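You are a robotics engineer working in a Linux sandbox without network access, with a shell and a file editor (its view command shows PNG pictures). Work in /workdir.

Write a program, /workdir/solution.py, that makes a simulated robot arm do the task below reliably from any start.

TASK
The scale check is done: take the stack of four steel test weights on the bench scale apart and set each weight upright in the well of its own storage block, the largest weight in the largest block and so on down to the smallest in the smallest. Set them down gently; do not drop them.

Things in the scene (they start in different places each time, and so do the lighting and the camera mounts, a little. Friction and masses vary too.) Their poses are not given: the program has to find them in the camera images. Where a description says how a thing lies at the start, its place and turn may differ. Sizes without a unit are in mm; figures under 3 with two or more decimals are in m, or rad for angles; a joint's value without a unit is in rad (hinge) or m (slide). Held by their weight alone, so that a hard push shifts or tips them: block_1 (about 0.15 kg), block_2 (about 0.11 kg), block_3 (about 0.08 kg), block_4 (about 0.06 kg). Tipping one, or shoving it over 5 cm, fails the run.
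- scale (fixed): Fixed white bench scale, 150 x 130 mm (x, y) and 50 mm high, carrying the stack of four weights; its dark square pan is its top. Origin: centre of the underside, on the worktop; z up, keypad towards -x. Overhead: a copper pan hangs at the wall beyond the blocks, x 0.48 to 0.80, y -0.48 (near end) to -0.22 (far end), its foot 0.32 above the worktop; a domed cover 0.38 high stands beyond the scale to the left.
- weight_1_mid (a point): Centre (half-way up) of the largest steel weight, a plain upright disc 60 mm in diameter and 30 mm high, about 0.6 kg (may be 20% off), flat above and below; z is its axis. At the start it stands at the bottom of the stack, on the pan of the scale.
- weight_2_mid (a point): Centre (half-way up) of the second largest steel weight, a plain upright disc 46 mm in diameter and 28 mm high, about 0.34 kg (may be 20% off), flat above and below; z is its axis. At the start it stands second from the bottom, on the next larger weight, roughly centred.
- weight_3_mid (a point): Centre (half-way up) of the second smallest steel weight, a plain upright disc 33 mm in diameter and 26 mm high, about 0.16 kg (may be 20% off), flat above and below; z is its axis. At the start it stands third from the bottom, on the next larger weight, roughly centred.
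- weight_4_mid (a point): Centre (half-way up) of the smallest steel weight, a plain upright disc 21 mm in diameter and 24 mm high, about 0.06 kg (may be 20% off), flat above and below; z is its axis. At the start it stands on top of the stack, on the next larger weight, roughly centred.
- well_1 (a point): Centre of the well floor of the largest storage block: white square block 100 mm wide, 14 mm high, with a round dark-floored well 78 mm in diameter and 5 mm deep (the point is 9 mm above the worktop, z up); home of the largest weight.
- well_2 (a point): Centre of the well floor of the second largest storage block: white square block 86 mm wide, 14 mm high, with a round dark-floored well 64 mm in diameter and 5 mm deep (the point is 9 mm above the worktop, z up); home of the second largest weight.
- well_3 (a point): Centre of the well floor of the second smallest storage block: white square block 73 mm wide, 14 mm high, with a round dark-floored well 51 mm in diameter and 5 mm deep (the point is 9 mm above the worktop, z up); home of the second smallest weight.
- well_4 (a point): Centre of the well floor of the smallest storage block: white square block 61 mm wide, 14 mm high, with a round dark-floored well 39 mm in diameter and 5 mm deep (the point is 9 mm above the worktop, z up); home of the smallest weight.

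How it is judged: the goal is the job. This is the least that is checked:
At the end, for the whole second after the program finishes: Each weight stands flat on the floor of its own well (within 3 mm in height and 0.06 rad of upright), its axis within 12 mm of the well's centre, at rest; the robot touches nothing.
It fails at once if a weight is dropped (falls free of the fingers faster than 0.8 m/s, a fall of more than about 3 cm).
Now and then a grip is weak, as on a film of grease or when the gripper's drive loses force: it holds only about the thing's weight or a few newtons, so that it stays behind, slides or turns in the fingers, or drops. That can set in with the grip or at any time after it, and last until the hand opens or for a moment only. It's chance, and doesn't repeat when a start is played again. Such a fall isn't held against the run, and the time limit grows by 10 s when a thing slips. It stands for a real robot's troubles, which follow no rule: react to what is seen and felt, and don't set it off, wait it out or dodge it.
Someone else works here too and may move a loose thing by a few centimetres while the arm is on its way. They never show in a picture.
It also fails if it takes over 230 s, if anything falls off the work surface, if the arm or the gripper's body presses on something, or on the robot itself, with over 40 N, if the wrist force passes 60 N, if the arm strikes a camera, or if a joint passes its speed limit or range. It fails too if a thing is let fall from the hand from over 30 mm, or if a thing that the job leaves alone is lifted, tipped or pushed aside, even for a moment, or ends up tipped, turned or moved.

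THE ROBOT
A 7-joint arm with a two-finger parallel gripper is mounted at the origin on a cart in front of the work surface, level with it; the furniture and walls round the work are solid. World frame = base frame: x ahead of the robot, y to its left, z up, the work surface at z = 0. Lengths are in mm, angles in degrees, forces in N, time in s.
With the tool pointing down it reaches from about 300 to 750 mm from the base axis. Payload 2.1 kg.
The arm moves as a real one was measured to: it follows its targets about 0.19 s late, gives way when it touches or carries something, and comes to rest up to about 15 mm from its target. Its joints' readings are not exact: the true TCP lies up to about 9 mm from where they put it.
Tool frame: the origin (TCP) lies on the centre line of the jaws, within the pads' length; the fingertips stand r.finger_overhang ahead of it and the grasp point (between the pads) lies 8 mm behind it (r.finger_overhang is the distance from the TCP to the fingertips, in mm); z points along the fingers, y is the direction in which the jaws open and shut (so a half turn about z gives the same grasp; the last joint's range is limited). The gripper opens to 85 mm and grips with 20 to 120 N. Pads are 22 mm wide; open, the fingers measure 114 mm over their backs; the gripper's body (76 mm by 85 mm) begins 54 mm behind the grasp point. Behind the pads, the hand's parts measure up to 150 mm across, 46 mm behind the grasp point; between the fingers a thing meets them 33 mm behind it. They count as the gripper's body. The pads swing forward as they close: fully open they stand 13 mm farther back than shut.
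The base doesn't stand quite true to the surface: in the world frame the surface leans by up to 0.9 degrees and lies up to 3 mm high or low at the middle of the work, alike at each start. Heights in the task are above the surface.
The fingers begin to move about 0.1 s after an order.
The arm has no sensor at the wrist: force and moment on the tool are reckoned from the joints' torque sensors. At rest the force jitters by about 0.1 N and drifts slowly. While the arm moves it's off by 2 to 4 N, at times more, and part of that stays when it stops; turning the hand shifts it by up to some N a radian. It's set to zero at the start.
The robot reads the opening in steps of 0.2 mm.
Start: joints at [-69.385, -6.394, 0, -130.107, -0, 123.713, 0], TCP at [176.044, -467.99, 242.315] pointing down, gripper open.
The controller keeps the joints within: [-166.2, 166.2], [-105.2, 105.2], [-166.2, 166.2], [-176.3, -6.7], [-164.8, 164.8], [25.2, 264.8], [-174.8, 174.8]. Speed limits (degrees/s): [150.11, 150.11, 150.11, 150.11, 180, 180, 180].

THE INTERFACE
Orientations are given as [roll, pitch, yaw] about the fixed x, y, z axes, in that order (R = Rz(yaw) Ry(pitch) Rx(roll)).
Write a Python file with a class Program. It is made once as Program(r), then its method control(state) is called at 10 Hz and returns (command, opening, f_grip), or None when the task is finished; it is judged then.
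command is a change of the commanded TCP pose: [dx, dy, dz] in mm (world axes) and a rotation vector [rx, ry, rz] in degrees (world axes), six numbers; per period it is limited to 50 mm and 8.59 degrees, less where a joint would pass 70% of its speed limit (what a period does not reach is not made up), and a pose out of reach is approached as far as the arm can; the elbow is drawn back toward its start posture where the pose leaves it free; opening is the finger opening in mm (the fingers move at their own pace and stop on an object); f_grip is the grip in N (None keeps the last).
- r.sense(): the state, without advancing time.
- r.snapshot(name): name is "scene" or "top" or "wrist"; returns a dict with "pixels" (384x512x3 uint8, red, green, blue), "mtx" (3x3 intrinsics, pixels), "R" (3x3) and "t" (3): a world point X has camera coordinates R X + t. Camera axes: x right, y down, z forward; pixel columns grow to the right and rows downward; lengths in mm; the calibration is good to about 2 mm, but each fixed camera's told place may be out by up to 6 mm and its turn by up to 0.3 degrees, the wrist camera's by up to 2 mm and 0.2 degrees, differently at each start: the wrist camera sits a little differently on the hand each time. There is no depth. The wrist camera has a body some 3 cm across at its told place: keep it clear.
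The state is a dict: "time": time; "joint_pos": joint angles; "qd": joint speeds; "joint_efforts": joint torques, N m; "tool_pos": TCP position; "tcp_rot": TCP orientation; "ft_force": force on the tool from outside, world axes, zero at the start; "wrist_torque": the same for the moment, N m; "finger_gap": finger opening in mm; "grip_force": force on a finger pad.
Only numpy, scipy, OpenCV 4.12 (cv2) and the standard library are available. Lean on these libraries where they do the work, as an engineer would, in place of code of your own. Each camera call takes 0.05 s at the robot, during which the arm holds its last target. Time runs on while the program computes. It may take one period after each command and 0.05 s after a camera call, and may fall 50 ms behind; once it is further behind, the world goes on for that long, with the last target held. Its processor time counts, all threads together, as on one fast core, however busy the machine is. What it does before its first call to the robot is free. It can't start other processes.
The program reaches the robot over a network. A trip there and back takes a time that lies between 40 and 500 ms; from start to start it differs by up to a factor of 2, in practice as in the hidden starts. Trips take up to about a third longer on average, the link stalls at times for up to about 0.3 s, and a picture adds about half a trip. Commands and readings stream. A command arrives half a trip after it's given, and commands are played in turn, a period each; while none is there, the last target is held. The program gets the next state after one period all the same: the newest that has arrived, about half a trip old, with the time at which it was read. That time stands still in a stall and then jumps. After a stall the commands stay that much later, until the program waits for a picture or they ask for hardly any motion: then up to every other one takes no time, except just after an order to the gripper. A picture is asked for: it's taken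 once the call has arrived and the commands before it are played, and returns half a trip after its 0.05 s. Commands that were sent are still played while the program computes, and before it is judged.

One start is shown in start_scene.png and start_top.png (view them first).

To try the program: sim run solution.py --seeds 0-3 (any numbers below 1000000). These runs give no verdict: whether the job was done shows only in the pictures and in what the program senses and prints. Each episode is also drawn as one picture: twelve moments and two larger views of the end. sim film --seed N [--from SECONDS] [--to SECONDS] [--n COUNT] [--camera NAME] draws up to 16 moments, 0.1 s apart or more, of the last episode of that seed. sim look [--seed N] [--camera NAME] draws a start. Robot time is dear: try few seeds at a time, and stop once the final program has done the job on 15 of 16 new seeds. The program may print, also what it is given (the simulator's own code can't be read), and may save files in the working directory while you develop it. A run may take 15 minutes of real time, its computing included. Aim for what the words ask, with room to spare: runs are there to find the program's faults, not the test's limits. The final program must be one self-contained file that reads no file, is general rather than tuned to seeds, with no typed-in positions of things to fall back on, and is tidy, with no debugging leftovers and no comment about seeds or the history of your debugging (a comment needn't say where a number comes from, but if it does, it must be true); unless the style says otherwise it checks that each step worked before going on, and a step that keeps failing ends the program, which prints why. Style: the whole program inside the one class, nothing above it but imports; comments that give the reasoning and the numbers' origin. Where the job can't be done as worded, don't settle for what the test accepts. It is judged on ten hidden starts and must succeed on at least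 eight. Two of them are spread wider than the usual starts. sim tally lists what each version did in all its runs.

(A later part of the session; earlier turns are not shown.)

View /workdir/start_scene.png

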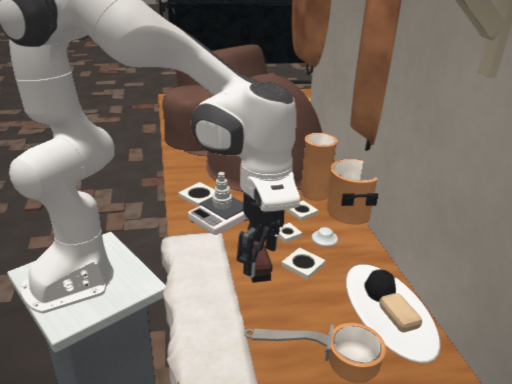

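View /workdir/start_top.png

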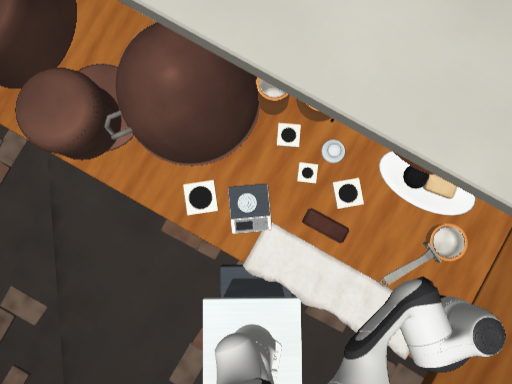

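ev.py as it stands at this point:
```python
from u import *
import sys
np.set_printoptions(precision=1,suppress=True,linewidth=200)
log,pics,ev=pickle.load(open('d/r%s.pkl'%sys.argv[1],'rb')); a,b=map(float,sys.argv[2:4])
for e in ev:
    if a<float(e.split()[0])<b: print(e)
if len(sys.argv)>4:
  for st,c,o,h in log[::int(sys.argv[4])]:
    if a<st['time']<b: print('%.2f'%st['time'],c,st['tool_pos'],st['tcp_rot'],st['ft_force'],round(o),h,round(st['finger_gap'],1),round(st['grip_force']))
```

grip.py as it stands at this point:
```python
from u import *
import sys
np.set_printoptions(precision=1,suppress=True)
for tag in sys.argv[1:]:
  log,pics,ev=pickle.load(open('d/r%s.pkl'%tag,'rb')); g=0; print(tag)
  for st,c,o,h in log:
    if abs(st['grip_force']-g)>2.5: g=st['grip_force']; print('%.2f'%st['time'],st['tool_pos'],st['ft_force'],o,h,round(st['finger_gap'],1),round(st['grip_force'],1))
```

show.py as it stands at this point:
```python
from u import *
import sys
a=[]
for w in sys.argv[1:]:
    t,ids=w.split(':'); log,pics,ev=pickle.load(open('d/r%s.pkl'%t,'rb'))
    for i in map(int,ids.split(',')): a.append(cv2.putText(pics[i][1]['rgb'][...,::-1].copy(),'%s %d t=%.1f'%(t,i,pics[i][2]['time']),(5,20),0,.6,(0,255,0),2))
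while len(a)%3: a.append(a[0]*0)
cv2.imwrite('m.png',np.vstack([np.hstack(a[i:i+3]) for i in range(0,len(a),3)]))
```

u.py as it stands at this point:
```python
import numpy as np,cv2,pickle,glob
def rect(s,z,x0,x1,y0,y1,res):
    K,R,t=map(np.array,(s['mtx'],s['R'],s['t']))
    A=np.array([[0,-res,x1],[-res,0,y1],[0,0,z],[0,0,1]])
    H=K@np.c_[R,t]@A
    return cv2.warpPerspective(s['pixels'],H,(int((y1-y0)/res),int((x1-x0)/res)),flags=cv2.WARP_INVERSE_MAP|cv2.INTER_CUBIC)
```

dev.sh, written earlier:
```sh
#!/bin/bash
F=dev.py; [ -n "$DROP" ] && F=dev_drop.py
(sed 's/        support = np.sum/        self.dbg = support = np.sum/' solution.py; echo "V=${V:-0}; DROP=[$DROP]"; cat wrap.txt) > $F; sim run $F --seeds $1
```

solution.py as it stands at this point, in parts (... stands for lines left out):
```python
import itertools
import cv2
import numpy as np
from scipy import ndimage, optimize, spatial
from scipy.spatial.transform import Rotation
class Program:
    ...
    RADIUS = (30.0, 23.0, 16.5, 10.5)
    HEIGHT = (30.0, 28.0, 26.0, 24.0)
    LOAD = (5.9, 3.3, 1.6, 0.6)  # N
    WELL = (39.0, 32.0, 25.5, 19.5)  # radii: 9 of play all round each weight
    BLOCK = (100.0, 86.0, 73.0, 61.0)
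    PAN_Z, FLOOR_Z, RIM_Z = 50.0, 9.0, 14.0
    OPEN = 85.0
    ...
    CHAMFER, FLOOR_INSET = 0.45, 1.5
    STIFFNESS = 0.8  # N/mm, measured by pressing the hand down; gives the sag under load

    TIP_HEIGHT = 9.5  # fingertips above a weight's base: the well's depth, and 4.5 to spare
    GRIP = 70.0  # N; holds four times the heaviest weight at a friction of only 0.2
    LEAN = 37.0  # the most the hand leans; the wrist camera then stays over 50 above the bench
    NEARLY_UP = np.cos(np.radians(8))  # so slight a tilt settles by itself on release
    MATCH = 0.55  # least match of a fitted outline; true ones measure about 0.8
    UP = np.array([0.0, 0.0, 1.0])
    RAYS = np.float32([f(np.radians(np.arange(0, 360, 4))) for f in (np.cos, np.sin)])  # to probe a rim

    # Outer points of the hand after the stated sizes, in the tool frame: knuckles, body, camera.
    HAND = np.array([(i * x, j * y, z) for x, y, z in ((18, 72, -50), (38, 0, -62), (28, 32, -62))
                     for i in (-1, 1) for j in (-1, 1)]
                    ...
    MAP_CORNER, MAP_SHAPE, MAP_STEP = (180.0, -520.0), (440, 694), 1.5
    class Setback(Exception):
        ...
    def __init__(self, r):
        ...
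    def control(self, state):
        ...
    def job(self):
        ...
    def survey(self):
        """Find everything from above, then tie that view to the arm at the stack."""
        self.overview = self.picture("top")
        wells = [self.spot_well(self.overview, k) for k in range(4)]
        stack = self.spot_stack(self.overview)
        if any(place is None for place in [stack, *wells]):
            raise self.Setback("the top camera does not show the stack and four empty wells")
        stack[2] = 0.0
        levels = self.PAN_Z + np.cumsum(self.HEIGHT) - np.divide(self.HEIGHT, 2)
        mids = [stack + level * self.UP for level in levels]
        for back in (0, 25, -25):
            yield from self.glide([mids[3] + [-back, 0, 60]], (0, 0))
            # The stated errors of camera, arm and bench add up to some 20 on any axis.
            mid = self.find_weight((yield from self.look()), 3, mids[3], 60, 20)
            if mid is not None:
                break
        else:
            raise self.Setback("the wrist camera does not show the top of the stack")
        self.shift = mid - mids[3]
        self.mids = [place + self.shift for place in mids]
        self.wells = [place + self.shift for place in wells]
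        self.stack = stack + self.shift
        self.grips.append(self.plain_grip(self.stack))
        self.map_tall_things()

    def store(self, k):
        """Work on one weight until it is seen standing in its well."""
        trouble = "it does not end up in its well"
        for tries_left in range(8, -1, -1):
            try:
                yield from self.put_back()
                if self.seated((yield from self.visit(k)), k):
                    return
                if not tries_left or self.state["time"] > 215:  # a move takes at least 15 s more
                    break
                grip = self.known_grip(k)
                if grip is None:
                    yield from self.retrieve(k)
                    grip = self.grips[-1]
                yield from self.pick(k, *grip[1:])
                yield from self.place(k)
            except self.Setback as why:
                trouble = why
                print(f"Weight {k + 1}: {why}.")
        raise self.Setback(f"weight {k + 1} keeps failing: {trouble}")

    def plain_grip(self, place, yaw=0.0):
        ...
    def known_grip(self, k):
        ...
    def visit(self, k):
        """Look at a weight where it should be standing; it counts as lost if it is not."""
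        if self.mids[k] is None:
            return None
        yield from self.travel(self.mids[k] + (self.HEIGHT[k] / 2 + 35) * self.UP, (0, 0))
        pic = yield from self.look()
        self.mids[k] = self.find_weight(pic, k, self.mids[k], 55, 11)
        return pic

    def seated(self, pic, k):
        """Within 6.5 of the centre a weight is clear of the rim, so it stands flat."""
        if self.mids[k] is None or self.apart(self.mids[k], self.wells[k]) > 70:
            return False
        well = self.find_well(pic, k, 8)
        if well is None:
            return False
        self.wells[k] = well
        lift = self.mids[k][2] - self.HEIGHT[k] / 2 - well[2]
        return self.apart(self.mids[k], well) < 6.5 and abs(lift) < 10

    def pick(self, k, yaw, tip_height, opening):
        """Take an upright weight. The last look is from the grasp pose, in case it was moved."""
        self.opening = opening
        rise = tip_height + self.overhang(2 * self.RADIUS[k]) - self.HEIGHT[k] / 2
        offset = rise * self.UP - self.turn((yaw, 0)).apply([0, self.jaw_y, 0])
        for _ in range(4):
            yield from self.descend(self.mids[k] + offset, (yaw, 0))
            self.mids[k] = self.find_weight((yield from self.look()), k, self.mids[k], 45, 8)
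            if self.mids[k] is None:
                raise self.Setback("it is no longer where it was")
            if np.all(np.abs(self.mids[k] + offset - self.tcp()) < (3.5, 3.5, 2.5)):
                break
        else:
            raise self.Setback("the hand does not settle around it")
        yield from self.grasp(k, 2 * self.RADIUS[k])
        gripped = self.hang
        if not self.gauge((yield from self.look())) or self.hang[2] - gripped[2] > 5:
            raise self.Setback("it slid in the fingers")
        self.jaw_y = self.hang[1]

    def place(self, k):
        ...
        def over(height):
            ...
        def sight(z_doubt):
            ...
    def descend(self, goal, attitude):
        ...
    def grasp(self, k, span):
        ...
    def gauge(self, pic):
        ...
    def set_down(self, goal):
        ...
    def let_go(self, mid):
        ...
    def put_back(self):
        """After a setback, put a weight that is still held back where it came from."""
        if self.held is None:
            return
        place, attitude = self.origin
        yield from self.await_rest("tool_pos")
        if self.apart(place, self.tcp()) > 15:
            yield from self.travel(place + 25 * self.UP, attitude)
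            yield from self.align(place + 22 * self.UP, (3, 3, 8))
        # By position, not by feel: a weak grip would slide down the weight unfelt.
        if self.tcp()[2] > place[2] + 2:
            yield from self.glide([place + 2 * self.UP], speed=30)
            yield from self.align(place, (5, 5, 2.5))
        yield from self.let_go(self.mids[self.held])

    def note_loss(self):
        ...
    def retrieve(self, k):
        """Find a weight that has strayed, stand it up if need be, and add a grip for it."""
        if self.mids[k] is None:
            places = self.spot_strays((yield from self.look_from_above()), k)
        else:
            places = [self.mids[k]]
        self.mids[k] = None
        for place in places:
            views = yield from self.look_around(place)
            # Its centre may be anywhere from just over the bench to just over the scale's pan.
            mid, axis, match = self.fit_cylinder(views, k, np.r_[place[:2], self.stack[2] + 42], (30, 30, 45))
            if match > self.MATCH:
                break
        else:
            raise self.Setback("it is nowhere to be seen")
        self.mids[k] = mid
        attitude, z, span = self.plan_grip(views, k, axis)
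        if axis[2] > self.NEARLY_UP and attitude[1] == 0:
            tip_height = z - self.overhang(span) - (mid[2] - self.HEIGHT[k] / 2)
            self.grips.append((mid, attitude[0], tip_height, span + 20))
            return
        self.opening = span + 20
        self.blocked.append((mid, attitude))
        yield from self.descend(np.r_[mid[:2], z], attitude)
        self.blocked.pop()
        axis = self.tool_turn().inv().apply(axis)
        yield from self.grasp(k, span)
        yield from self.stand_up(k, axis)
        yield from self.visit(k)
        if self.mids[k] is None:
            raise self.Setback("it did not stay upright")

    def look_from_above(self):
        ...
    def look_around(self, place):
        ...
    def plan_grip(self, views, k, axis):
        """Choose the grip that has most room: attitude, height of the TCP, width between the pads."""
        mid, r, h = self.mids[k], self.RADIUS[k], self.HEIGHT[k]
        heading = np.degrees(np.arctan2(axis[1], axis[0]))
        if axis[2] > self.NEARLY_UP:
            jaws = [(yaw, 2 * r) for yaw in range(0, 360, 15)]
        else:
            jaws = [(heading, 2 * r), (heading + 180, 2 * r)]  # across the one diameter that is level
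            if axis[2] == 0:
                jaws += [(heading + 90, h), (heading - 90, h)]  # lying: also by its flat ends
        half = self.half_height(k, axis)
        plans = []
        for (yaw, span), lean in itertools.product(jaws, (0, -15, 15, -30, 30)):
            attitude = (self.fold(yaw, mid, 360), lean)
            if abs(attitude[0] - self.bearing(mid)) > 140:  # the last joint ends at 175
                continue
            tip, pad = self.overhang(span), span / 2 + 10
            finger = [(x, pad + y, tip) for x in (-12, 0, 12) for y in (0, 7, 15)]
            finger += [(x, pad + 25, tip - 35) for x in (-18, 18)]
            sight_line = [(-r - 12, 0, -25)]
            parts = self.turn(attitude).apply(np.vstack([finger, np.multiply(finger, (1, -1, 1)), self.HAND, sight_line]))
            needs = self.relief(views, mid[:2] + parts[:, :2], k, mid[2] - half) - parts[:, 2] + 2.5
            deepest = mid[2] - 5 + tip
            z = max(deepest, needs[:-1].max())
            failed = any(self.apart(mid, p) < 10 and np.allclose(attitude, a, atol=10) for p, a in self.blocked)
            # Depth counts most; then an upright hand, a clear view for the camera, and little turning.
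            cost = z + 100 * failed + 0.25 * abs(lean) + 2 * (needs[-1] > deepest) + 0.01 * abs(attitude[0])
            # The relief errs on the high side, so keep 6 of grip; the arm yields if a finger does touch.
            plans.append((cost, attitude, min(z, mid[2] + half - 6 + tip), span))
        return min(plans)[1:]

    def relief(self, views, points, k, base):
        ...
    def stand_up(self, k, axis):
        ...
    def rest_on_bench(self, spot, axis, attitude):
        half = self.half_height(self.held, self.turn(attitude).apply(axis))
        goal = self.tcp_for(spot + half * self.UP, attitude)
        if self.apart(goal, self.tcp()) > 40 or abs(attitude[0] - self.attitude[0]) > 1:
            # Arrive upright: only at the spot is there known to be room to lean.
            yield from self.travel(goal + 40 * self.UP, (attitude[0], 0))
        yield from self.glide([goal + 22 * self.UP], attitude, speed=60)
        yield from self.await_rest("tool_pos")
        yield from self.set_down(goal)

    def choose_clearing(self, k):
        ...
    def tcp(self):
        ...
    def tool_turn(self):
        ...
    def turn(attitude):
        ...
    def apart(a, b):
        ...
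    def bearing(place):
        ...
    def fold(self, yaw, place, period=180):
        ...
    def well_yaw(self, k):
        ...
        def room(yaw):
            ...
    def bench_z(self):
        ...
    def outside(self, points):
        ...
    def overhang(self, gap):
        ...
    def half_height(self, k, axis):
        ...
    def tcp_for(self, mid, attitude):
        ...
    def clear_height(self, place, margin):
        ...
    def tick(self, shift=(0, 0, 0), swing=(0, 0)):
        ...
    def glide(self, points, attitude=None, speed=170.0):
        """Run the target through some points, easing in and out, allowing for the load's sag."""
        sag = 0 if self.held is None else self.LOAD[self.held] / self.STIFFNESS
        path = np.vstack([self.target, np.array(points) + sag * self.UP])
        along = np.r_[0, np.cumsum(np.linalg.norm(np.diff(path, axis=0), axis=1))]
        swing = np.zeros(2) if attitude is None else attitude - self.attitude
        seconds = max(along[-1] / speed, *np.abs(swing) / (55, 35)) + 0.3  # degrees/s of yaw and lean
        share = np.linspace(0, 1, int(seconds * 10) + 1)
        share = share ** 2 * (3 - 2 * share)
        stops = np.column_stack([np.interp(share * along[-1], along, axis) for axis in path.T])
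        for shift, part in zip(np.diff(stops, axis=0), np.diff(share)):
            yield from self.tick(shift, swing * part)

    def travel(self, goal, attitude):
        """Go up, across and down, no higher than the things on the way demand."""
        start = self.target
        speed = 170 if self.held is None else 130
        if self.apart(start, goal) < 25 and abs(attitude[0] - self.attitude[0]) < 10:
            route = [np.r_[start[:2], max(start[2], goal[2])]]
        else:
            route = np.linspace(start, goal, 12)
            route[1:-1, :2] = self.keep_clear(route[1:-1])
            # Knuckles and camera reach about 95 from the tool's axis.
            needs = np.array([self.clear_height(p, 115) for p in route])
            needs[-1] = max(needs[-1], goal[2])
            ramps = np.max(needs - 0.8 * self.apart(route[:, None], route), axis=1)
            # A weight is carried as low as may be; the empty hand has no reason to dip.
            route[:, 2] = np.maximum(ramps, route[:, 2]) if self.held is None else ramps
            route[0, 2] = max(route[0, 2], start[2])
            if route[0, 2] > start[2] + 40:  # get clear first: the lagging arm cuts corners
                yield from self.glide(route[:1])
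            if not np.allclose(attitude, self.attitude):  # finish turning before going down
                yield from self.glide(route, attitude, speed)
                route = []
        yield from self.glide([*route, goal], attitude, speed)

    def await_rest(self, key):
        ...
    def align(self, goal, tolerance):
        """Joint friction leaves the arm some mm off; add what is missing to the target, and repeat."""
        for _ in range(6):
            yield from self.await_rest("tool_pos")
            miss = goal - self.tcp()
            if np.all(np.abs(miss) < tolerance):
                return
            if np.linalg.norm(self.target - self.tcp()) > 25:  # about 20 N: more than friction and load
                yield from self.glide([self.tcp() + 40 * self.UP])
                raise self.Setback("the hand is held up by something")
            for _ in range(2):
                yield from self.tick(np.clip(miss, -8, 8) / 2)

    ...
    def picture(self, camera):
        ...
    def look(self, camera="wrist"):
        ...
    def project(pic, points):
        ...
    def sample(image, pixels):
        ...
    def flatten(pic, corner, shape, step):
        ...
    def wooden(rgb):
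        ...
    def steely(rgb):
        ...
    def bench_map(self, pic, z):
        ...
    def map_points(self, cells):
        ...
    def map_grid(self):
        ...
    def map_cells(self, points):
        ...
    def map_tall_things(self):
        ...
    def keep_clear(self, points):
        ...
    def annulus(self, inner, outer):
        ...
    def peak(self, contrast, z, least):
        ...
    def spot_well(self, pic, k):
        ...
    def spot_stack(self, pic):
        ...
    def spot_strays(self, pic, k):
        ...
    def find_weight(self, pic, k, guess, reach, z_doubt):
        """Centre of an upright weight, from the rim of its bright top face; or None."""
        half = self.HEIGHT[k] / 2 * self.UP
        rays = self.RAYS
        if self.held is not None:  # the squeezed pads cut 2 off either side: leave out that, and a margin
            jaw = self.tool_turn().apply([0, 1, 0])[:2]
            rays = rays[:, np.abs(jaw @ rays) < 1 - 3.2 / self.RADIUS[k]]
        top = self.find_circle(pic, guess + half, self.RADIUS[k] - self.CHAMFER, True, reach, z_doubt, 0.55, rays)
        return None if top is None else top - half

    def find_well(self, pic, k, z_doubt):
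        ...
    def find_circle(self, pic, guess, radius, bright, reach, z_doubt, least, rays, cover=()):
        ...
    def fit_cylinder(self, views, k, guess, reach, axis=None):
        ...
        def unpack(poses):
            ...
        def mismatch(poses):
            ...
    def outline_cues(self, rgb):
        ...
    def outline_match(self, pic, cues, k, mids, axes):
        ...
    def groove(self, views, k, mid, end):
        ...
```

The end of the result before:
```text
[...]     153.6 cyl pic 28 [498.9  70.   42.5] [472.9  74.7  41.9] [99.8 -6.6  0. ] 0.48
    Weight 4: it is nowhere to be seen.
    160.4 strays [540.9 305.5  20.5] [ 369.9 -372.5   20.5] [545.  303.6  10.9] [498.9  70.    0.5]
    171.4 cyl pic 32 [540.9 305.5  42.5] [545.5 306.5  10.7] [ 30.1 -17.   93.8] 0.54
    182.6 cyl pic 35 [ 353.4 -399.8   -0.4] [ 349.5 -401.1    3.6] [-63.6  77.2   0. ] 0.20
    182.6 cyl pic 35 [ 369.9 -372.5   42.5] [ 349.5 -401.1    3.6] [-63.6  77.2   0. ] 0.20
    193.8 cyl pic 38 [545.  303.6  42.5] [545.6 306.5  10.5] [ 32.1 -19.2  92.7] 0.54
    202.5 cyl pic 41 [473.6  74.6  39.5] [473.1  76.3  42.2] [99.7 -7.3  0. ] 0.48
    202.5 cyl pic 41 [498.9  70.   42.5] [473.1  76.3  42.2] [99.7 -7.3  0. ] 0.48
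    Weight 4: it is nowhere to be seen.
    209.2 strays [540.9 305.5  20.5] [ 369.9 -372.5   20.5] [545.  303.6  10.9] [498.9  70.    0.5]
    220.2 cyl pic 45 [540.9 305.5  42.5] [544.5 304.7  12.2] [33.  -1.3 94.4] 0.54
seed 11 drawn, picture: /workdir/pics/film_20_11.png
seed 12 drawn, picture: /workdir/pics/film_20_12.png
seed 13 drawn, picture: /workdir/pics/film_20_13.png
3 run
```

```bash
cd /workdir; python3 ev.py 43785 47 106; python3 ev.py 43785 52 82 6; python3 grip.py 43785;  python3 ev.py 35495 177 186 5;  python3 ev.py 35495 60 66 5; python3 show.py 43785:9,10,11,14,15,19 35495:6,8; python3 - <<'E'
from u import *
from solution import Program
p=Program.__new__(Program); p.shift=np.zeros(3)
pic=pickle.load(open('d/r35495.pkl','rb'))[1][0][1]; p.overview=pic
p.wells=[p.spot_well(pic,k) for k in range(4)]; p.stack=p.spot_stack(pic); p.map_tall_things()
o=p.bench_map(pic,0)[...,::-1].copy(); o[p.leeway<5,2]=255; o[abs(p.leeway-80)<1.5]=255
m=cv2.imread('m.png'); m[768:,1024:]=cv2.resize(o,(512,384)); cv2.imwrite('m.png',m)
E
```

View /workdir/m.png

```text
47.4 clearing [342.9  37.    0.5] 80.0
58.3 set down 4 [343.6  38.   11.5]
61.4 cyl pic 9 [343.6  38.   11.5] [345.   35.9   8.6] [16.6 98.6 -0. ] 0.79
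77.2 set down 4 [343.   35.7  11.7]
80.6 pic 10 top 10.05 [343.   35.7  23.7] [345.6  39.1  25.8] [  2.9   5.4 -35.4] 1.00
85.0 pic 11 top 10.05 [345.6  39.1  25.8] [345.3  39.6  25. ] [-0.5  0.9  2.5] 0.98
89.3 pic 12 top 10.05 [352.6  39.2  51.1] [352.7  39.5  52.2] [-1.2  0.6  3.1] 1.00
94.6 pic 13 top 10.05 [546.1 302.2  89.5] [545.5 302.4  90.4] [-1.9  0.9  4. ] 1.00
94.6 pic 13 well 18.0 [534.9 304.    9.5] [545.8 303.3   9.4] [ -1.5   1.8 -77. ] 0.80
99.1 pic 14 top 10.05 [545.3 302.5  51.9] [546.1 302.4  51.1] [-1.3  0.6  3.2] 0.95
99.1 pic 14 well 18.0 [545.8 303.3   9.4] [545.  303.6  10.9] [ -2.4   1.7 -37. ] 0.67
104.1 set down 4 [545.6 303.3  26. ]
105.7 pic 15 top 10.05 [545.6 303.3  38. ] None None 0.52
58.3 set down 4 [343.6  38.   11.5]
61.4 cyl pic 9 [343.6  38.   11.5] [345.   35.9   8.6] [16.6 98.6 -0. ] 0.79
77.2 set down 4 [343.   35.7  11.7]
80.6 pic 10 top 10.05 [343.   35.7  23.7] [345.6  39.1  25.8] [  2.9   5.4 -35.4] 1.00
52.53 [343.7  36.4  40.5] [339.   35.2  48.4] [179.8   0.6  -9.6] [ 2.2 -0.8  0.5] 0 3 21.7 69
53.10 [344.5  36.6  36.9] [337.7  34.5  40.2] [179.6   0.8  -9.6] [ 1.  -0.3  0.3] 0 3 21.7 69
53.67 [346.6  37.3  26.1] [338.   34.5  40.2] [179.6   0.7  -9.6] [ 1.3 -0.1  0.4] 0 3 21.7 69
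54.34 [348.3  38.   19.8] [339.8  34.8  29.7] [179.6   0.6  -9.8] [ 1.7 -0.9 -0.1] 0 3 21.7 69
54.93 [349.4  38.3  14.4] [341.8  36.1  22.2] [179.5   0.7 -10. ] [ 0.3 -1.4  0.1] 0 3 21.7 69
55.53 [349.8  38.2   9. ] [343.6  37.3  18.3] [179.6   0.6 -10.1] [ 1.  -2.1  0.9] 0 3 21.7 69
56.08 [349.7  38.1  19.1] [346.   37.6  18. ] [179.7   0.2 -10.2] [ 0.4 -2.   6.9] 24 None 21.7 70
56.74 [349.7  38.1  19.1] [347.5  37.8  18.2] [179.8  -0.1 -10.3] [ 1.  -1.4 -0.8] 44 None 23.8 8
57.34 [349.7  38.1  19.1] [347.5  37.8  18.2] [179.8  -0.1 -10.3] [ 1.3 -1.3  0.8] 44 None 44.1 0
57.94 [348.1  37.9  51.8] [347.5  37.8  18.2] [179.8  -0.1 -10.3] [ 1.4 -1.3  0.6] 44 None 44.1 0
58.52 [347.2  37.8  63.2] [349.5  38.4  29.9] [180.   -0.  -10.4] [ 1.7 -1.1 -0.3] 51 None 44.1 0
59.11 [345.7  37.9  62.7] [352.7  40.2  59.3] [-179.6   -0.5   -9.6] [ 2.2 -1.8  0.5] 51 None 50.9 0
59.69 [344.   38.   62.2] [351.   33.   58.3] [179.9  -9.6  15.2] [ 1.4 -1.   0.3] 51 None 50.9 0
60.29 [343.6  38.   62. ] [350.8  23.5  62.2] [179.7 -21.8  49. ] [ 2.9 -1.9 -0.2] 51 None 50.9 0
61.78 [343.5  37.3  56.4] [344.8  36.6  64.8] [-177.9  -34.    71.5] [ 3.4 -3.5 -1.3] 51 None 50.9 0
62.38 [343.3  34.3  29.6] [344.6  37.7  64.2] [-177.8  -34.2   71.5] [ 3.6 -3.9 -0.4] 51 None 50.9 0
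63.02 [343.2  33.3  20.1] [340.9  35.4  40.3] [-176.4  -34.2   71.5] [ 4.2 -2.9 -0.1] 51 None 50.9 0
63.60 [343.2  33.3  20.1] [340.1  32.   24.6] [-176.3  -33.5   71.8] [ 3.3 -2.6 -1.2] 51 None 50.9 0
64.17 [347.2  33.3  12.1] [340.5  31.9  24.5] [-176.3  -33.6   71.7] [ 3.7 -2.4 -0.9] 51 None 50.9 0
64.80 [347.2  33.3  12.1] [344.3  32.3  17.2] [-176.3  -33.6   71.8] [ 3.3 -2.8 -0.8] 51 None 50.9 0
65.42 [347.2  33.3  12.1] [344.6  32.2  17. ] [-176.3  -33.6   71.8] [ 3.4 -2.7  0. ] 19 None 50.9 0
66.02 [347.2  33.3  12.1] [344.6  32.1  17.1] [-176.3  -33.6   71.8] [ 2.9 -2.9  2.2] 0 None 19.7 15
66.60 [347.   33.2  15.1] [345.3  32.2  17.3] [-176.4  -33.7   71.8] [ 3.3 -2.5  1.4] 0 3 17.2 68
67.20 [345.7  32.4  39.9] [345.3  32.2  17.3] [-176.4  -33.7   71.8] [ 3.1 -2.4  1.5] 0 3 17.2 68
67.78 [345.3  32.7  46. ] [354.8  33.4  33.9] [-178.2  -34.5   72.6] [ 2.8 -2.1 -1.4] 0 3 17.2 68
68.34 [345.1  35.9  45.5] [352.4  30.6  48.8] [-178.6  -34.2   73. ] [ 3.5 -2.7 -2.3] 0 3 17.2 68
69.02 [344.8  40.2  44.8] [355.5  44.3  58.5] [-179.8  -20.8   73.7] [ 3.4 -3.3 -1.7] 0 3 17.2 68
69.62 [344.6  43.5  44.3] [340.1  45.   47.6] [177.8   6.8  74.1] [ 4.8 -0.7  0.8] 0 3 17.2 68
70.20 [344.6  44.   44.2] [341.   43.3  47.7] [175.3  29.1  72.7] [ 3.9  0.5 -1. ] 0 3 17.2 68
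70.74 [344.6  44.   44.2] [344.   45.9  42.6] [174.1  37.2  72. ] [4.7 0.1 0.3] 0 3 17.2 68
71.39 [344.7  43.2  33.4] [344.2  46.6  43.1] [173.9  37.5  72. ] [ 4.3 -0.  -0.1] 0 3 17.2 68
72.00 [345.   42.3  26.2] [342.8  45.   39.4] [173.8  38.1  71.9] [3.9 0.9 0.5] 0 3 17.2 68
72.59 [345.8  42.7  20.8] [342.4  42.   32.9] [173.8  39.   71.8] [4.1 1.1 0.8] 0 3 17.2 68
73.17 [346.5  43.6  15.4] [343.   41.4  28.7] [173.7  39.2  71.7] [4.1 1.1 0.4] 0 3 17.2 68
73.81 [346.9  44.3  10. ] [343.9  42.2  23. ] [173.7  39.2  71.7] [3.7 0.  0.2] 0 3 17.2 68
74.40 [347.   44.8   4.6] [344.5  42.9  17.7] [173.7  39.2  71.7] [4.4 1.  1.7] 0 3 17.2 68
74.94 [347.   44.9  18.5] [345.   42.9  17.4] [173.6  39.3  71.6] [3.2 0.8 5.7] 0 3 17.2 68
75.58 [347.   44.9  18.5] [347.2  43.8  18. ] [173.3  39.1  71.4] [3.4 0.8 0.6] 41 None 17.2 68
76.22 [347.   44.9  18.5] [347.5  43.9  18.1] [173.2  39.1  71.4] [3.4 1.4 0.7] 41 None 41.0 0
76.77 [347.4  44.2  51.5] [347.5  43.9  18.1] [173.2  39.1  71.4] [3.3 1.4 0.7] 41 None 41.0 0
77.38 [347.5  43.9  66.5] [353.4  45.7  29.4] [172.3  38.6  70.8] [ 3.1  2.6 -0.8] 41 None 41.0 0
78.02 [347.5  43.9  85.5] [356.5  46.8  60.1] [171.7  37.8  69. ] [ 3.9  1.8 -0.4] 41 None 41.0 0
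78.61 [343.2  37.   92.5] [354.4  42.8  78.2] [174.8  26.2  42.5] [3.3 0.2 0.7] 41 None 41.0 0
79.17 [343.   35.7  58.7] [355.6  36.6  91.9] [176.1   9.3   6.8] [ 1.6 -1.6  0.5] 41 None 41.0 0
79.81 [343.1  35.8  57.9] [346.2  34.2  81.2] [177.5   2.7  -5.7] [ 1.7 -0.5  1.6] 85 None 41.0 0
81.19 [345.1  39.2  35.8] [342.8  33.8  61.3] [177.3   3.1  -6.1] [ 0.4 -0.8  0.6] 85 None 54.2 0
81.78 [345.9  40.6  25.9] [344.   37.   47.2] [177.5   2.8  -6.2] [ 2.  -1.7  1.7] 85 None 85.1 0
43785
13.40 [498.5  69.7 155.2] [ 1.9 -2.1  3. ] 0.0 None 19.9 9.0
13.50 [498.9  69.7 155.4] [ 2.4 -1.5  2. ] 0.0 None 17.2 69.1
17.97 [510.8 182.4 169.1] [ 1.5 -1.5  1.4] 0.0 3 24.0 0.0
45.93 [511.1 267.9  20.5] [ 4.3 -1.4  0.3] 0.0 None 22.8 38.1
46.02 [511.3 268.   20.6] [ 3.7 -1.5  1.3] 0.0 None 21.7 68.9
56.74 [347.5  37.8  18.2] [ 1.  -1.4 -0.8] 44.0 None 23.8 8.4
56.84 [347.5  37.8  18.3] [ 1.2 -1.6  0.2] 44.0 None 26.7 0.0
66.02 [344.6  32.1  17.1] [ 2.9 -2.9  2.2] 0.0 None 19.7 15.2
66.12 [344.9  32.   17.1] [ 2.1 -2.5  7.3] 0.0 None 17.2 67.7
75.71 [347.3  43.8  18. ] [3.3 1.1 0.4] 41.0 None 17.8 52.0
75.76 [347.3  43.8  18. ] [3.3 1.1 0.4] 41.0 None 20.9 2.3
86.44 [345.9  38.7  22.6] [ 0.3 -1.3  3.4] 0.0 None 19.9 9.6
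86.53 [346.3  38.9  22.8] [-2.4 -0.6 11.1] 0.0 None 17.6 62.0
86.63 [346.8  39.   22.9] [0.4 0.3 0.3] 0.0 None 17.2 68.4
102.57 [548.1 304.1  35.8] [ 0.6 -0.8 -0.4] 41.0 None 20.9 0.2
185.5 pic 34 top 10.05 [584.5 247.3  22.2] None None 0.00
177.07 [541.9 258.4  93.7] [524.  246.8  98.5] [179.1   0.6  -0.4] [0.  0.9 0.2] 41 None 79.5 0
177.60 [582.9 247.7  93.7] [532.5 258.5  87.5] [179.   -9.5 -17. ] [-1.3  0.3  0.3] 41 None 41.0 0
178.10 [584.5 247.3  63.4] [564.6 246.9  91.4] [179.7 -24.9 -43.6] [-1.6 -0.2  0.2] 41 None 41.0 0
178.57 [584.5 247.3  63.4] [576.8 245.7  76.2] [179.5 -28.5 -49.1] [-0.8 -0.2  0.6] 41 None 41.0 0
179.03 [584.5 247.3  63.4] [577.  243.4  61. ] [178.6 -29.2 -49.2] [-1.  -0.2 -0. ] 41 None 41.0 0
179.59 [592.  251.1  65.6] [577.1 243.4  61.2] [178.6 -29.2 -49.2] [-2.  -0.4 -0.8] 41 None 41.0 0
180.09 [592.  251.1  65.6] [577.9 243.8  61.2] [178.7 -29.2 -49.2] [-6.7 -2.2 -0. ] 41 None 41.0 2
180.59 [598.7 254.5  67.7] [577.9 243.8  61.2] [178.7 -29.2 -49.2] [-6.7 -2.1 -0.1] 41 None 41.0 2
181.07 [598.7 254.5  67.7] [578.2 244.1  61.5] [178.2 -29.5 -49.1] [-10.2  -3.2   1. ] 41 None 41.0 3
181.61 [605.  257.7  69.6] [578.2 244.1  61.5] [178.1 -29.5 -49.1] [-10.   -3.    0.9] 41 None 41.0 3
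182.09 [605.  257.7  69.6] [578.6 244.3  61.8] [177.5 -29.7 -49.2] [-12.3  -3.3   0.9] 41 None 41.0 4
182.60 [578.6 244.3 101.8] [578.6 244.3  61.8] [177.5 -29.7 -49.2] [-12.   -3.2   1.1] 41 None 41.0 4
183.10 [530.7 255.2  98.3] [580.6 247.   72. ] [178.5 -29.6 -49.7] [-2.7  0.9 -1.2] 41 None 41.0 1
183.57 [575.2 249.7  93.7] [566.9 251.5  93.9] [178.9 -26.3 -41.9] [-0.2  0.7  0.4] 41 None 41.0 0
184.10 [584.5 247.3  70.1] [548.8 248.1  93. ] [178.9  -8.2 -13.7] [-1.4 -0.5 -0.5] 41 None 41.0 0
184.57 [584.5 247.3  57.2] [582.9 239.8  88.7] [179.1  -1.7  -1.6] [-0.9  0.3  1.2] 41 None 41.0 0
185.62 [584.5 247.3  64.8] [578.1 242.1  71.8] [179.   -0.6  -1.4] [-6.  -1.5  7.7] 41 None 41.0 0
60.06 [584.7 247.4  62.9] [579.9 243.8  90.4] [-179.7   -0.3  -49. ] [-2.2 -0.9  0.1] 41 None 41.0 0
60.56 [584.7 247.4  62.9] [573.  243.2  62.6] [178.5   0.1 -49.5] [-5.2  0.7  1.6] 41 None 41.0 0
61.06 [592.7 251.7  63.3] [572.9 243.5  62.6] [178.6   0.2 -49.7] [-4.3  0.2  0.9] 41 None 41.0 0
61.55 [592.7 251.7  63.3] [577.7 251.9  62.6] [179.1   0.2 -49.4] [-5.8  0.8  0.6] 41 None 41.0 0
62.03 [599.3 246.4  63.7] [578.  252.9  62.5] [179.2   0.3 -49.5] [-6.1  0.4  0.8] 41 None 41.0 0
62.54 [599.3 246.4  63.7] [578.1 253.2  62.4] [179.2   0.6 -49.6] [-10.1   2.    1.7] 41 None 41.0 0
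63.02 [605.9 240.5  64.2] [578.  253.4  62.4] [179.3   0.7 -49.6] [-10.    1.9   1.2] 41 None 41.0 0
63.54 [605.9 240.5  64.2] [577.7 253.3  62.7] [179.    1.  -49.6] [-13.7   2.9   2.4] 41 None 41.0 0
64.05 [580.6 252.   98.8] [577.6 253.4  62.8] [179.    1.1 -49.6] [-13.4   3.1   2.9] 41 None 41.0 0
64.55 [544.2 259.4 100.2] [578.6 254.4  65.5] [179.2   1.  -49.5] [-5.1  2.3 -1.3] 41 None 41.0 0
65.04 [564.8 252.6  93.7] [576.3 258.   97.4] [-179.7    0.1  -47.3] [-0.4 -0.4  1.1] 41 None 41.0 0
65.55 [584.7 247.4  80.7] [533.6 264.9  89.6] [179.2   0.8 -20.6] [-2.7  0.6 -0.7] 41 None 41.0 0
Traceback (most recent call last):
  File "<stdin>", line 5, in <module>
  File "/workdir/solution.py", line 687, in map_tall_things
    beyond = (self.outside(cells) > 25) & (self.apart(cells, self.stack) > 80)
              ~~~~~~~~~~~~^^^^^^^
  File "/workdir/solution.py", line 525, in outside
    sides = spatial.ConvexHull(np.array([*self.wells, self.stack, self.home[0], np.zeros(3)])[:, :2]).equations
                                                                  ^^^^^^^^^
AttributeError: 'Program' object has no attribute 'home'
```

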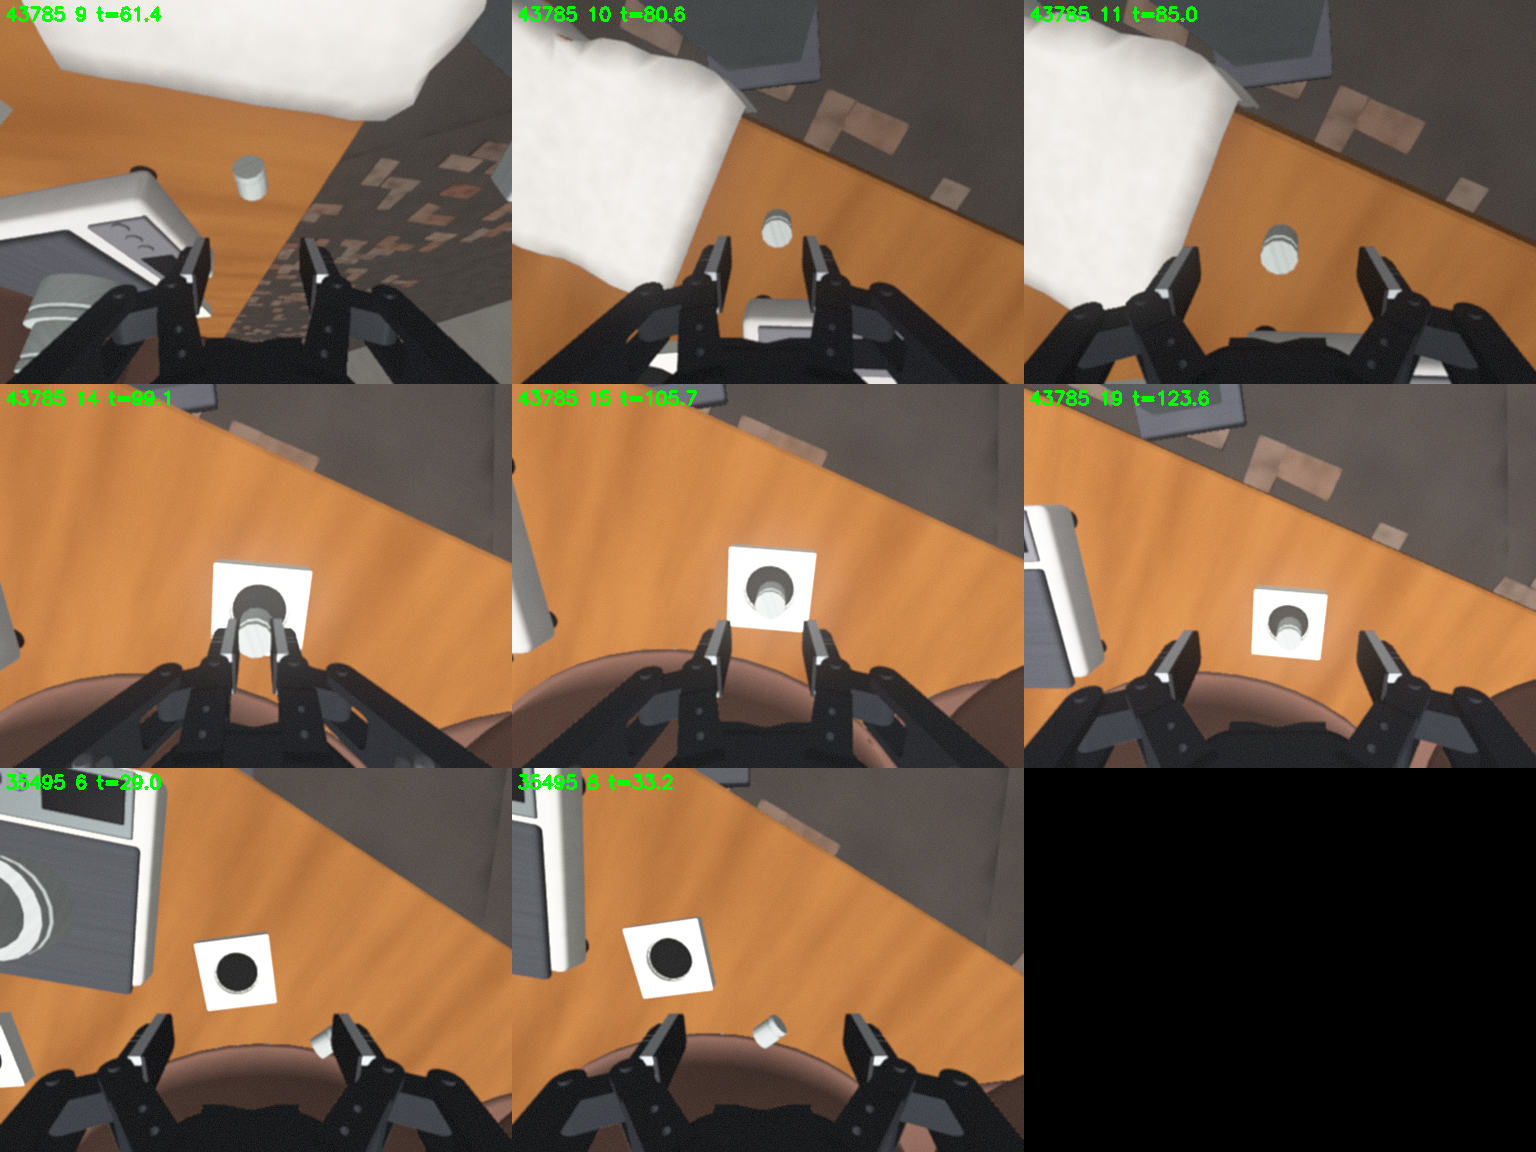

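```bash
cd /workdir; python3 - <<'E'
exec(open('ed.py').read())
rep('self.overview = self.picture("top")','self.overview = self.latest = self.picture("top")')
sect("        yield from self.travel(self.mids[k] + (self.HEIGHT[k] / 2 + 35)","    def seated",'''        guess = self.mids[k]
        # The camera is behind the hand. From higher and further out it looks straighter down,
        # and sees a weight in its well against the dark floor, not against the white block.
        close, steep = (0, 0, 35), (28, 0, 60)
        for offset in (steep, close) if self.apart(guess, self.wells[k]) < 20 else (close, steep):
            view = guess + offset + self.HEIGHT[k] / 2 * self.UP
            yield from self.travel(np.r_[self.keep_clear(view), view[2]], (0, 0))
            pic = yield from self.look()
            mid = self.find_weight(pic, k, guess, 55, 12)
            if mid is not None:
                break
        self.mids[k] = mid
        return pic

''')
rep("z_doubt, 0.55, rays)","z_doubt, 0.5, rays)")
rep("self.apart(start, goal) < 25 and","self.apart(start, goal) < 40 and")
rep("MATCH = 0.55  # least match of a fitted outline; true ones measure about 0.8","MATCH = 0.52  # least match of a fitted outline: true ones measure 0.54 to 0.85, clutter less")
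rep("        seconds = max(along[-1] / speed, *np.abs(swing) / (55, 35)) + 0.3  # degrees/s of yaw and lean\n",
"        # Degrees/s of yaw and lean: much faster, and the controller clips the joints' speeds.\n        seconds = max(along[-1] / speed, np.sum(np.abs(swing) / (55, 27))) + 0.3\n")
rep('''            miss = goal - self.tcp()
            if np.all(np.abs(miss) < tolerance):
''','''            twist = (self.turn(self.attitude) * self.tool_turn().inv()).as_rotvec(degrees=True)
            miss = goal - self.tcp()
            if np.linalg.norm(twist) > 2.5:  # more than friction leaves: part of a turn was clipped
                yield from [np.r_[0, 0, 0, twist / 4]] * 4
            elif np.all(np.abs(miss) < tolerance):
''')
rep('''        yield from self.await_rest("tool_pos")
        yield from self.set_down(goal)''','''        yield from self.align(goal + 20 * self.UP, (10, 10, 8))
        yield from self.set_down(goal)''')
rep('''        if self.mids[k] is None:
            places =''','''        if len(self.blocked) >= 3:
            raise self.Setback("it lies where the hand has no room")
        if self.mids[k] is None:
            places =''')
rep('''        self.blocked.append((mid, attitude))
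        yield from self.descend(np.r_[mid[:2], z], attitude)
        self.blocked.pop()
''','''        try:
            yield from self.descend(np.r_[mid[:2], z], attitude)
        except self.Setback:
            self.blocked.append((mid, attitude))
            self.mids[k] = None
            raise
''')
rep('''            cost = z + 100 * failed + 0.25 * abs(lean) + 2 * (needs[-1] > deepest) + 0.01 * abs(attitude[0])''',
'''            cost = (z + 100 * failed + 0.02 * np.maximum(needs - deepest, 0).sum()
                    + 0.25 * abs(lean) + 2 * (needs[-1] > deepest) + 0.01 * abs(attitude[0]))''')
rep('''                trouble = why
                print(f"Weight {k + 1}: {why}.")''','''                trouble = why
                print(f"Weight {k + 1}: {why}.")''')
rep('''                if not tries_left or self.state["time"] > 215:  # a move takes at least 15 s more
''','''                # After 215 s there is no time for another move.
                if not tries_left or len(self.blocked) >= 3 or self.state["time"] > 215:
''')
rep('''        if len(self.blocked) >= 3:
            raise self.Setback("it lies where the hand has no room")
''','')
save()
E
./dev.sh 20-25; DROP=3,2 ./dev.sh 11
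```

```text
seed 20: ran (148.08 s, 0.78 s of it while the program computed)
  peaks (forces smoothed over 0.04 s; joint_speed as a share of its limit): {'wrist_N': 7.77, 'joint_speed': 0.26}; upsets: ['block_1 was moved 26 mm at 8.9 s']
  printed:
    tag 88366
    33.2 seated 4 [2.8 0.7 1.8]
    Weight 3: the grip is weak.
    76.4 seated 3 [ 1.  -0.5  0.5]
    104.5 seated 2 [ 1.1 -0.8 -0.2]
    135.8 seated 1 [ 0.3 -0.5  0.2]
    All four weights stand in their wells.
    146.4 end trip 0.50
seed 21: ran (147.22 s, 0.79 s of it while the program computed)
  peaks (forces smoothed over 0.04 s; joint_speed as a share of its limit): {'wrist_N': 7.94, 'joint_speed': 0.27}
  printed:
    tag 38419
    Weight 4: the grip is weak.
    46.3 seated 4 [ 5.5 -0.6 -5.5]
    75.5 seated 3 [-0.3 -0.6  5.2]
    105.3 seated 2 [ 0.8 -0.6  1.3]
    133.7 seated 1 [ 3.4 -2.7 -7.6]
    All four weights stand in their wells.
    145.6 end trip 0.45
seed 22: ran (201.37 s, 3.43 s of it while the program computed)
  peaks (forces smoothed over 0.04 s; joint_speed as a share of its limit): {'wrist_N': 8.62, 'joint_speed': 0.23}
  printed:
    tag 99008
    29.9 seated 4 [-1.   0.2  9.6]
    57.6 pic 13 top 16.05 [532.5 291.   37.7] None None 0.48
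    59.2 seated 3 [ 2.7 -0.4 -1.6]
    88.6 seated 2 [ 2.8 -2.7 -9. ]
    117.8 seated 1 [ 1.2 -0.3  0.5]
    128.1 pic 28 top 10.05 [ 410.4 -249.6   44.7] None None 0.59
    Weight 4: it is no longer where it was.
    132.8 strays [ 418.1 -253.9   19.9] [455.6  -3.4  19.9] [ 413.1 -249.6    0.6] [475.1  -0.4  -0.1]
    140.8 cyl pic 32 [ 418.1 -253.9   41.9] [ 415.3 -248.8   10.7] [ -0.7   0.3 100. ] 0.75
    140.8 grip [ 0.   0.  18.8 21. ]
    171.8 pic 38 top 10.05 [ 411.5 -247.8   37. ] None None 0.90
    Weight 4: it is no longer where it was.
    176.4 strays [ 418.1 -253.9   19.9] [455.6  -3.4  19.9] [ 413.5 -247.2    0.7] [475.1  -0.4  -0.1]
    184.4 cyl pic 42 [ 418.1 -253.9   41.9] [ 415.4 -247.6   11.7] [-6.3 -2.2 99.8] 0.76
    184.4 grip [ 0.   0.  18.8 21. ]
    Weight 4: the grip is weak.
    All four weights stand in their wells.
    199.8 end trip 0.43
seed 23: ran (148.65 s, 0.76 s of it while the program computed)
  peaks (forces smoothed over 0.04 s; joint_speed as a share of its limit): {'wrist_N': 7.89, 'joint_speed': 0.27}; upsets: ['block_1 was moved 27 mm at 3.0 s']
  printed:
    tag 30376
    30.2 seated 4 [ 0.3 -0.2  1.8]
    56.6 seated 3 [-0.4  0.3  5.6]
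    84.7 seated 2 [2.2 0.8 1.2]
    114.2 seated 1 [ 2.2 -1.1  0.7]
    116.7 pic 26 well 24.0 [ 389.8 -300.2    3.5] None None 0.57
    All four weights stand in their wells.
    147.1 end trip 0.39
seed 24: stopped at 230.01 s: out of time (230.01 s, 0.58 s of it while the program computed)
  peaks (forces smoothed over 0.04 s; joint_speed as a share of its limit): {'wrist_N': 7.56, 'joint_speed': 0.19}; upsets: ['block_1 was moved 35 mm at 4.3 s']
  printed:
    tag 62005
    Weight 4: the grip is weak.
    41.6 seated 4 [ 2.7 -0.7 -1.7]
    67.9 pic 15 well 24.0 [ 544.4 -245.8    3.4] None None 0.47
    94.8 pic 21 well 24.0 [ 544.4 -245.7    3.1] None None 0.47
    123.3 pic 27 well 24.0 [ 544.4 -245.7    3.2] None None 0.43
    Weight 3: the grip is weak.
    Weight 3: the grip is weak.
    178.8 pic 37 well 24.0 [ 544.6 -245.7    2.8] None None 0.47
    206.3 seated 3 [ 0.6 -1.  -6.5]
seed 25: ran (225.59 s, 1.09 s of it while the program computed)
  peaks (forces smoothed over 0.04 s; joint_speed as a share of its limit): {'wrist_N': 9.57, 'joint_speed': 0.27}
  printed:
    tag 62227
    30.1 seated 4 [-1.8 -1.1  8.4]
    60.0 seated 3 [-0.7 -0.2  6.9]
    91.5 seated 2 [ 1.7 -0.7  0.8]
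    119.8 pic 25 well 37.5 [ 456.9 -175.7    4. ] None None 0.40
    144.9 pic 30 well 37.5 [ 456.8 -175.7    3.9] None None 0.44
    171.3 pic 35 well 37.5 [ 456.8 -175.7    3.8] None None 0.44
    197.6 pic 40 well 37.5 [ 456.8 -175.7    3.9] None None 0.42
    223.9 pic 45 well 37.5 [ 456.8 -175.7    3.9] None None 0.41
    Giving up: weight 1 keeps failing: it does not end up in its well.
    223.9 end trip 0.45
seed 20 drawn, picture: /workdir/pics/film_26_20.png
seed 21 drawn, picture: /workdir/pics/film_26_21.png
seed 22 drawn, picture: /workdir/pics/film_26_22.png
seed 23 drawn, picture: /workdir/pics/film_26_23.png
seed 24 drawn, picture: /workdir/pics/film_26_24.png
seed 25 drawn, picture: /workdir/pics/film_26_25.png
6 run
seed 11: ran (181.17 s, 5.93 s of it while the program computed)
  peaks (forces smoothed over 0.04 s; joint_speed as a share of its limit): {'wrist_N': 27.92, 'joint_speed': 0.21}
  printed:
    tag 57365
    Weight 4: the grip is weak.
    Weight 4: the grip is weak.
    Weight 4: the grip is weak.
    56.5 INJECT drop 4 0.6523750864761011
    Weight 4: it slipped out of the fingers.
    66.0 cyl pic 14 [546.8 -45.    3.1] [546.6 -44.9   3.2] [96.2 27.3 -0. ] 0.69
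    66.0 cyl pic 14 [542.6 -45.4  41.9] [546.6 -44.9   3.2] [96.2 27.3 -0. ] 0.69
    66.0 grip [15.8  0.  18.4 21. ]
    80.5 clearing [ 424.8 -176.4   -1.5] 29.999999999999986
    94.7 cyl pic 15 [ 425.3 -176.6    2.1] [ 423.3 -176.7   -0.8] [85.8 51.4  0. ] 0.46
    Weight 4: it rolled away.
    125.7 pic 21 top 10.05 [580.4 -75.6  14.4] None None 0.00
    127.6 pic 22 top 10.05 [580.4 -75.6  14.4] None None 0.42
    133.5 strays [580.1 -75.8   4. ] [457.8   6.6  -0.1]
    143.1 cyl pic 26 [580.1 -75.8  41.9] [609.9 -75.2  73.8] [ -5.8 -13.2  99. ] 0.26
    150.3 cyl pic 29 [433.9  32.5  40.3] [434.3  36.5  44.2] [ 94.5 -32.6   0. ] 0.49
    150.3 cyl pic 29 [457.8   6.6  41.9] [434.3  36.5  44.2] [ 94.5 -32.6   0. ] 0.49
    Weight 4: it is nowhere to be seen.
    156.7 strays [580.1 -75.8   4. ] [457.8   6.6  -0.1]
    166.5 cyl pic 33 [580.1 -75.8  41.9] [608.7 -75.   74.2] [  2.5 -10.9  99.4] 0.26
    173.6 cyl pic 36 [457.8   6.6  41.9] [478.5   8.3  85.5] [91.1  6.9 40.6] 0.52
    173.6 grip [  4.3   0.  104.7  21. ]
    Weight 4: the hand is held up by something.
    Giving up: weight 4 keeps failing: the hand is held up by something.
    179.2 end trip 0.48
seed 11 drawn, picture: /workdir/pics/film_27_11.png
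1 run
```

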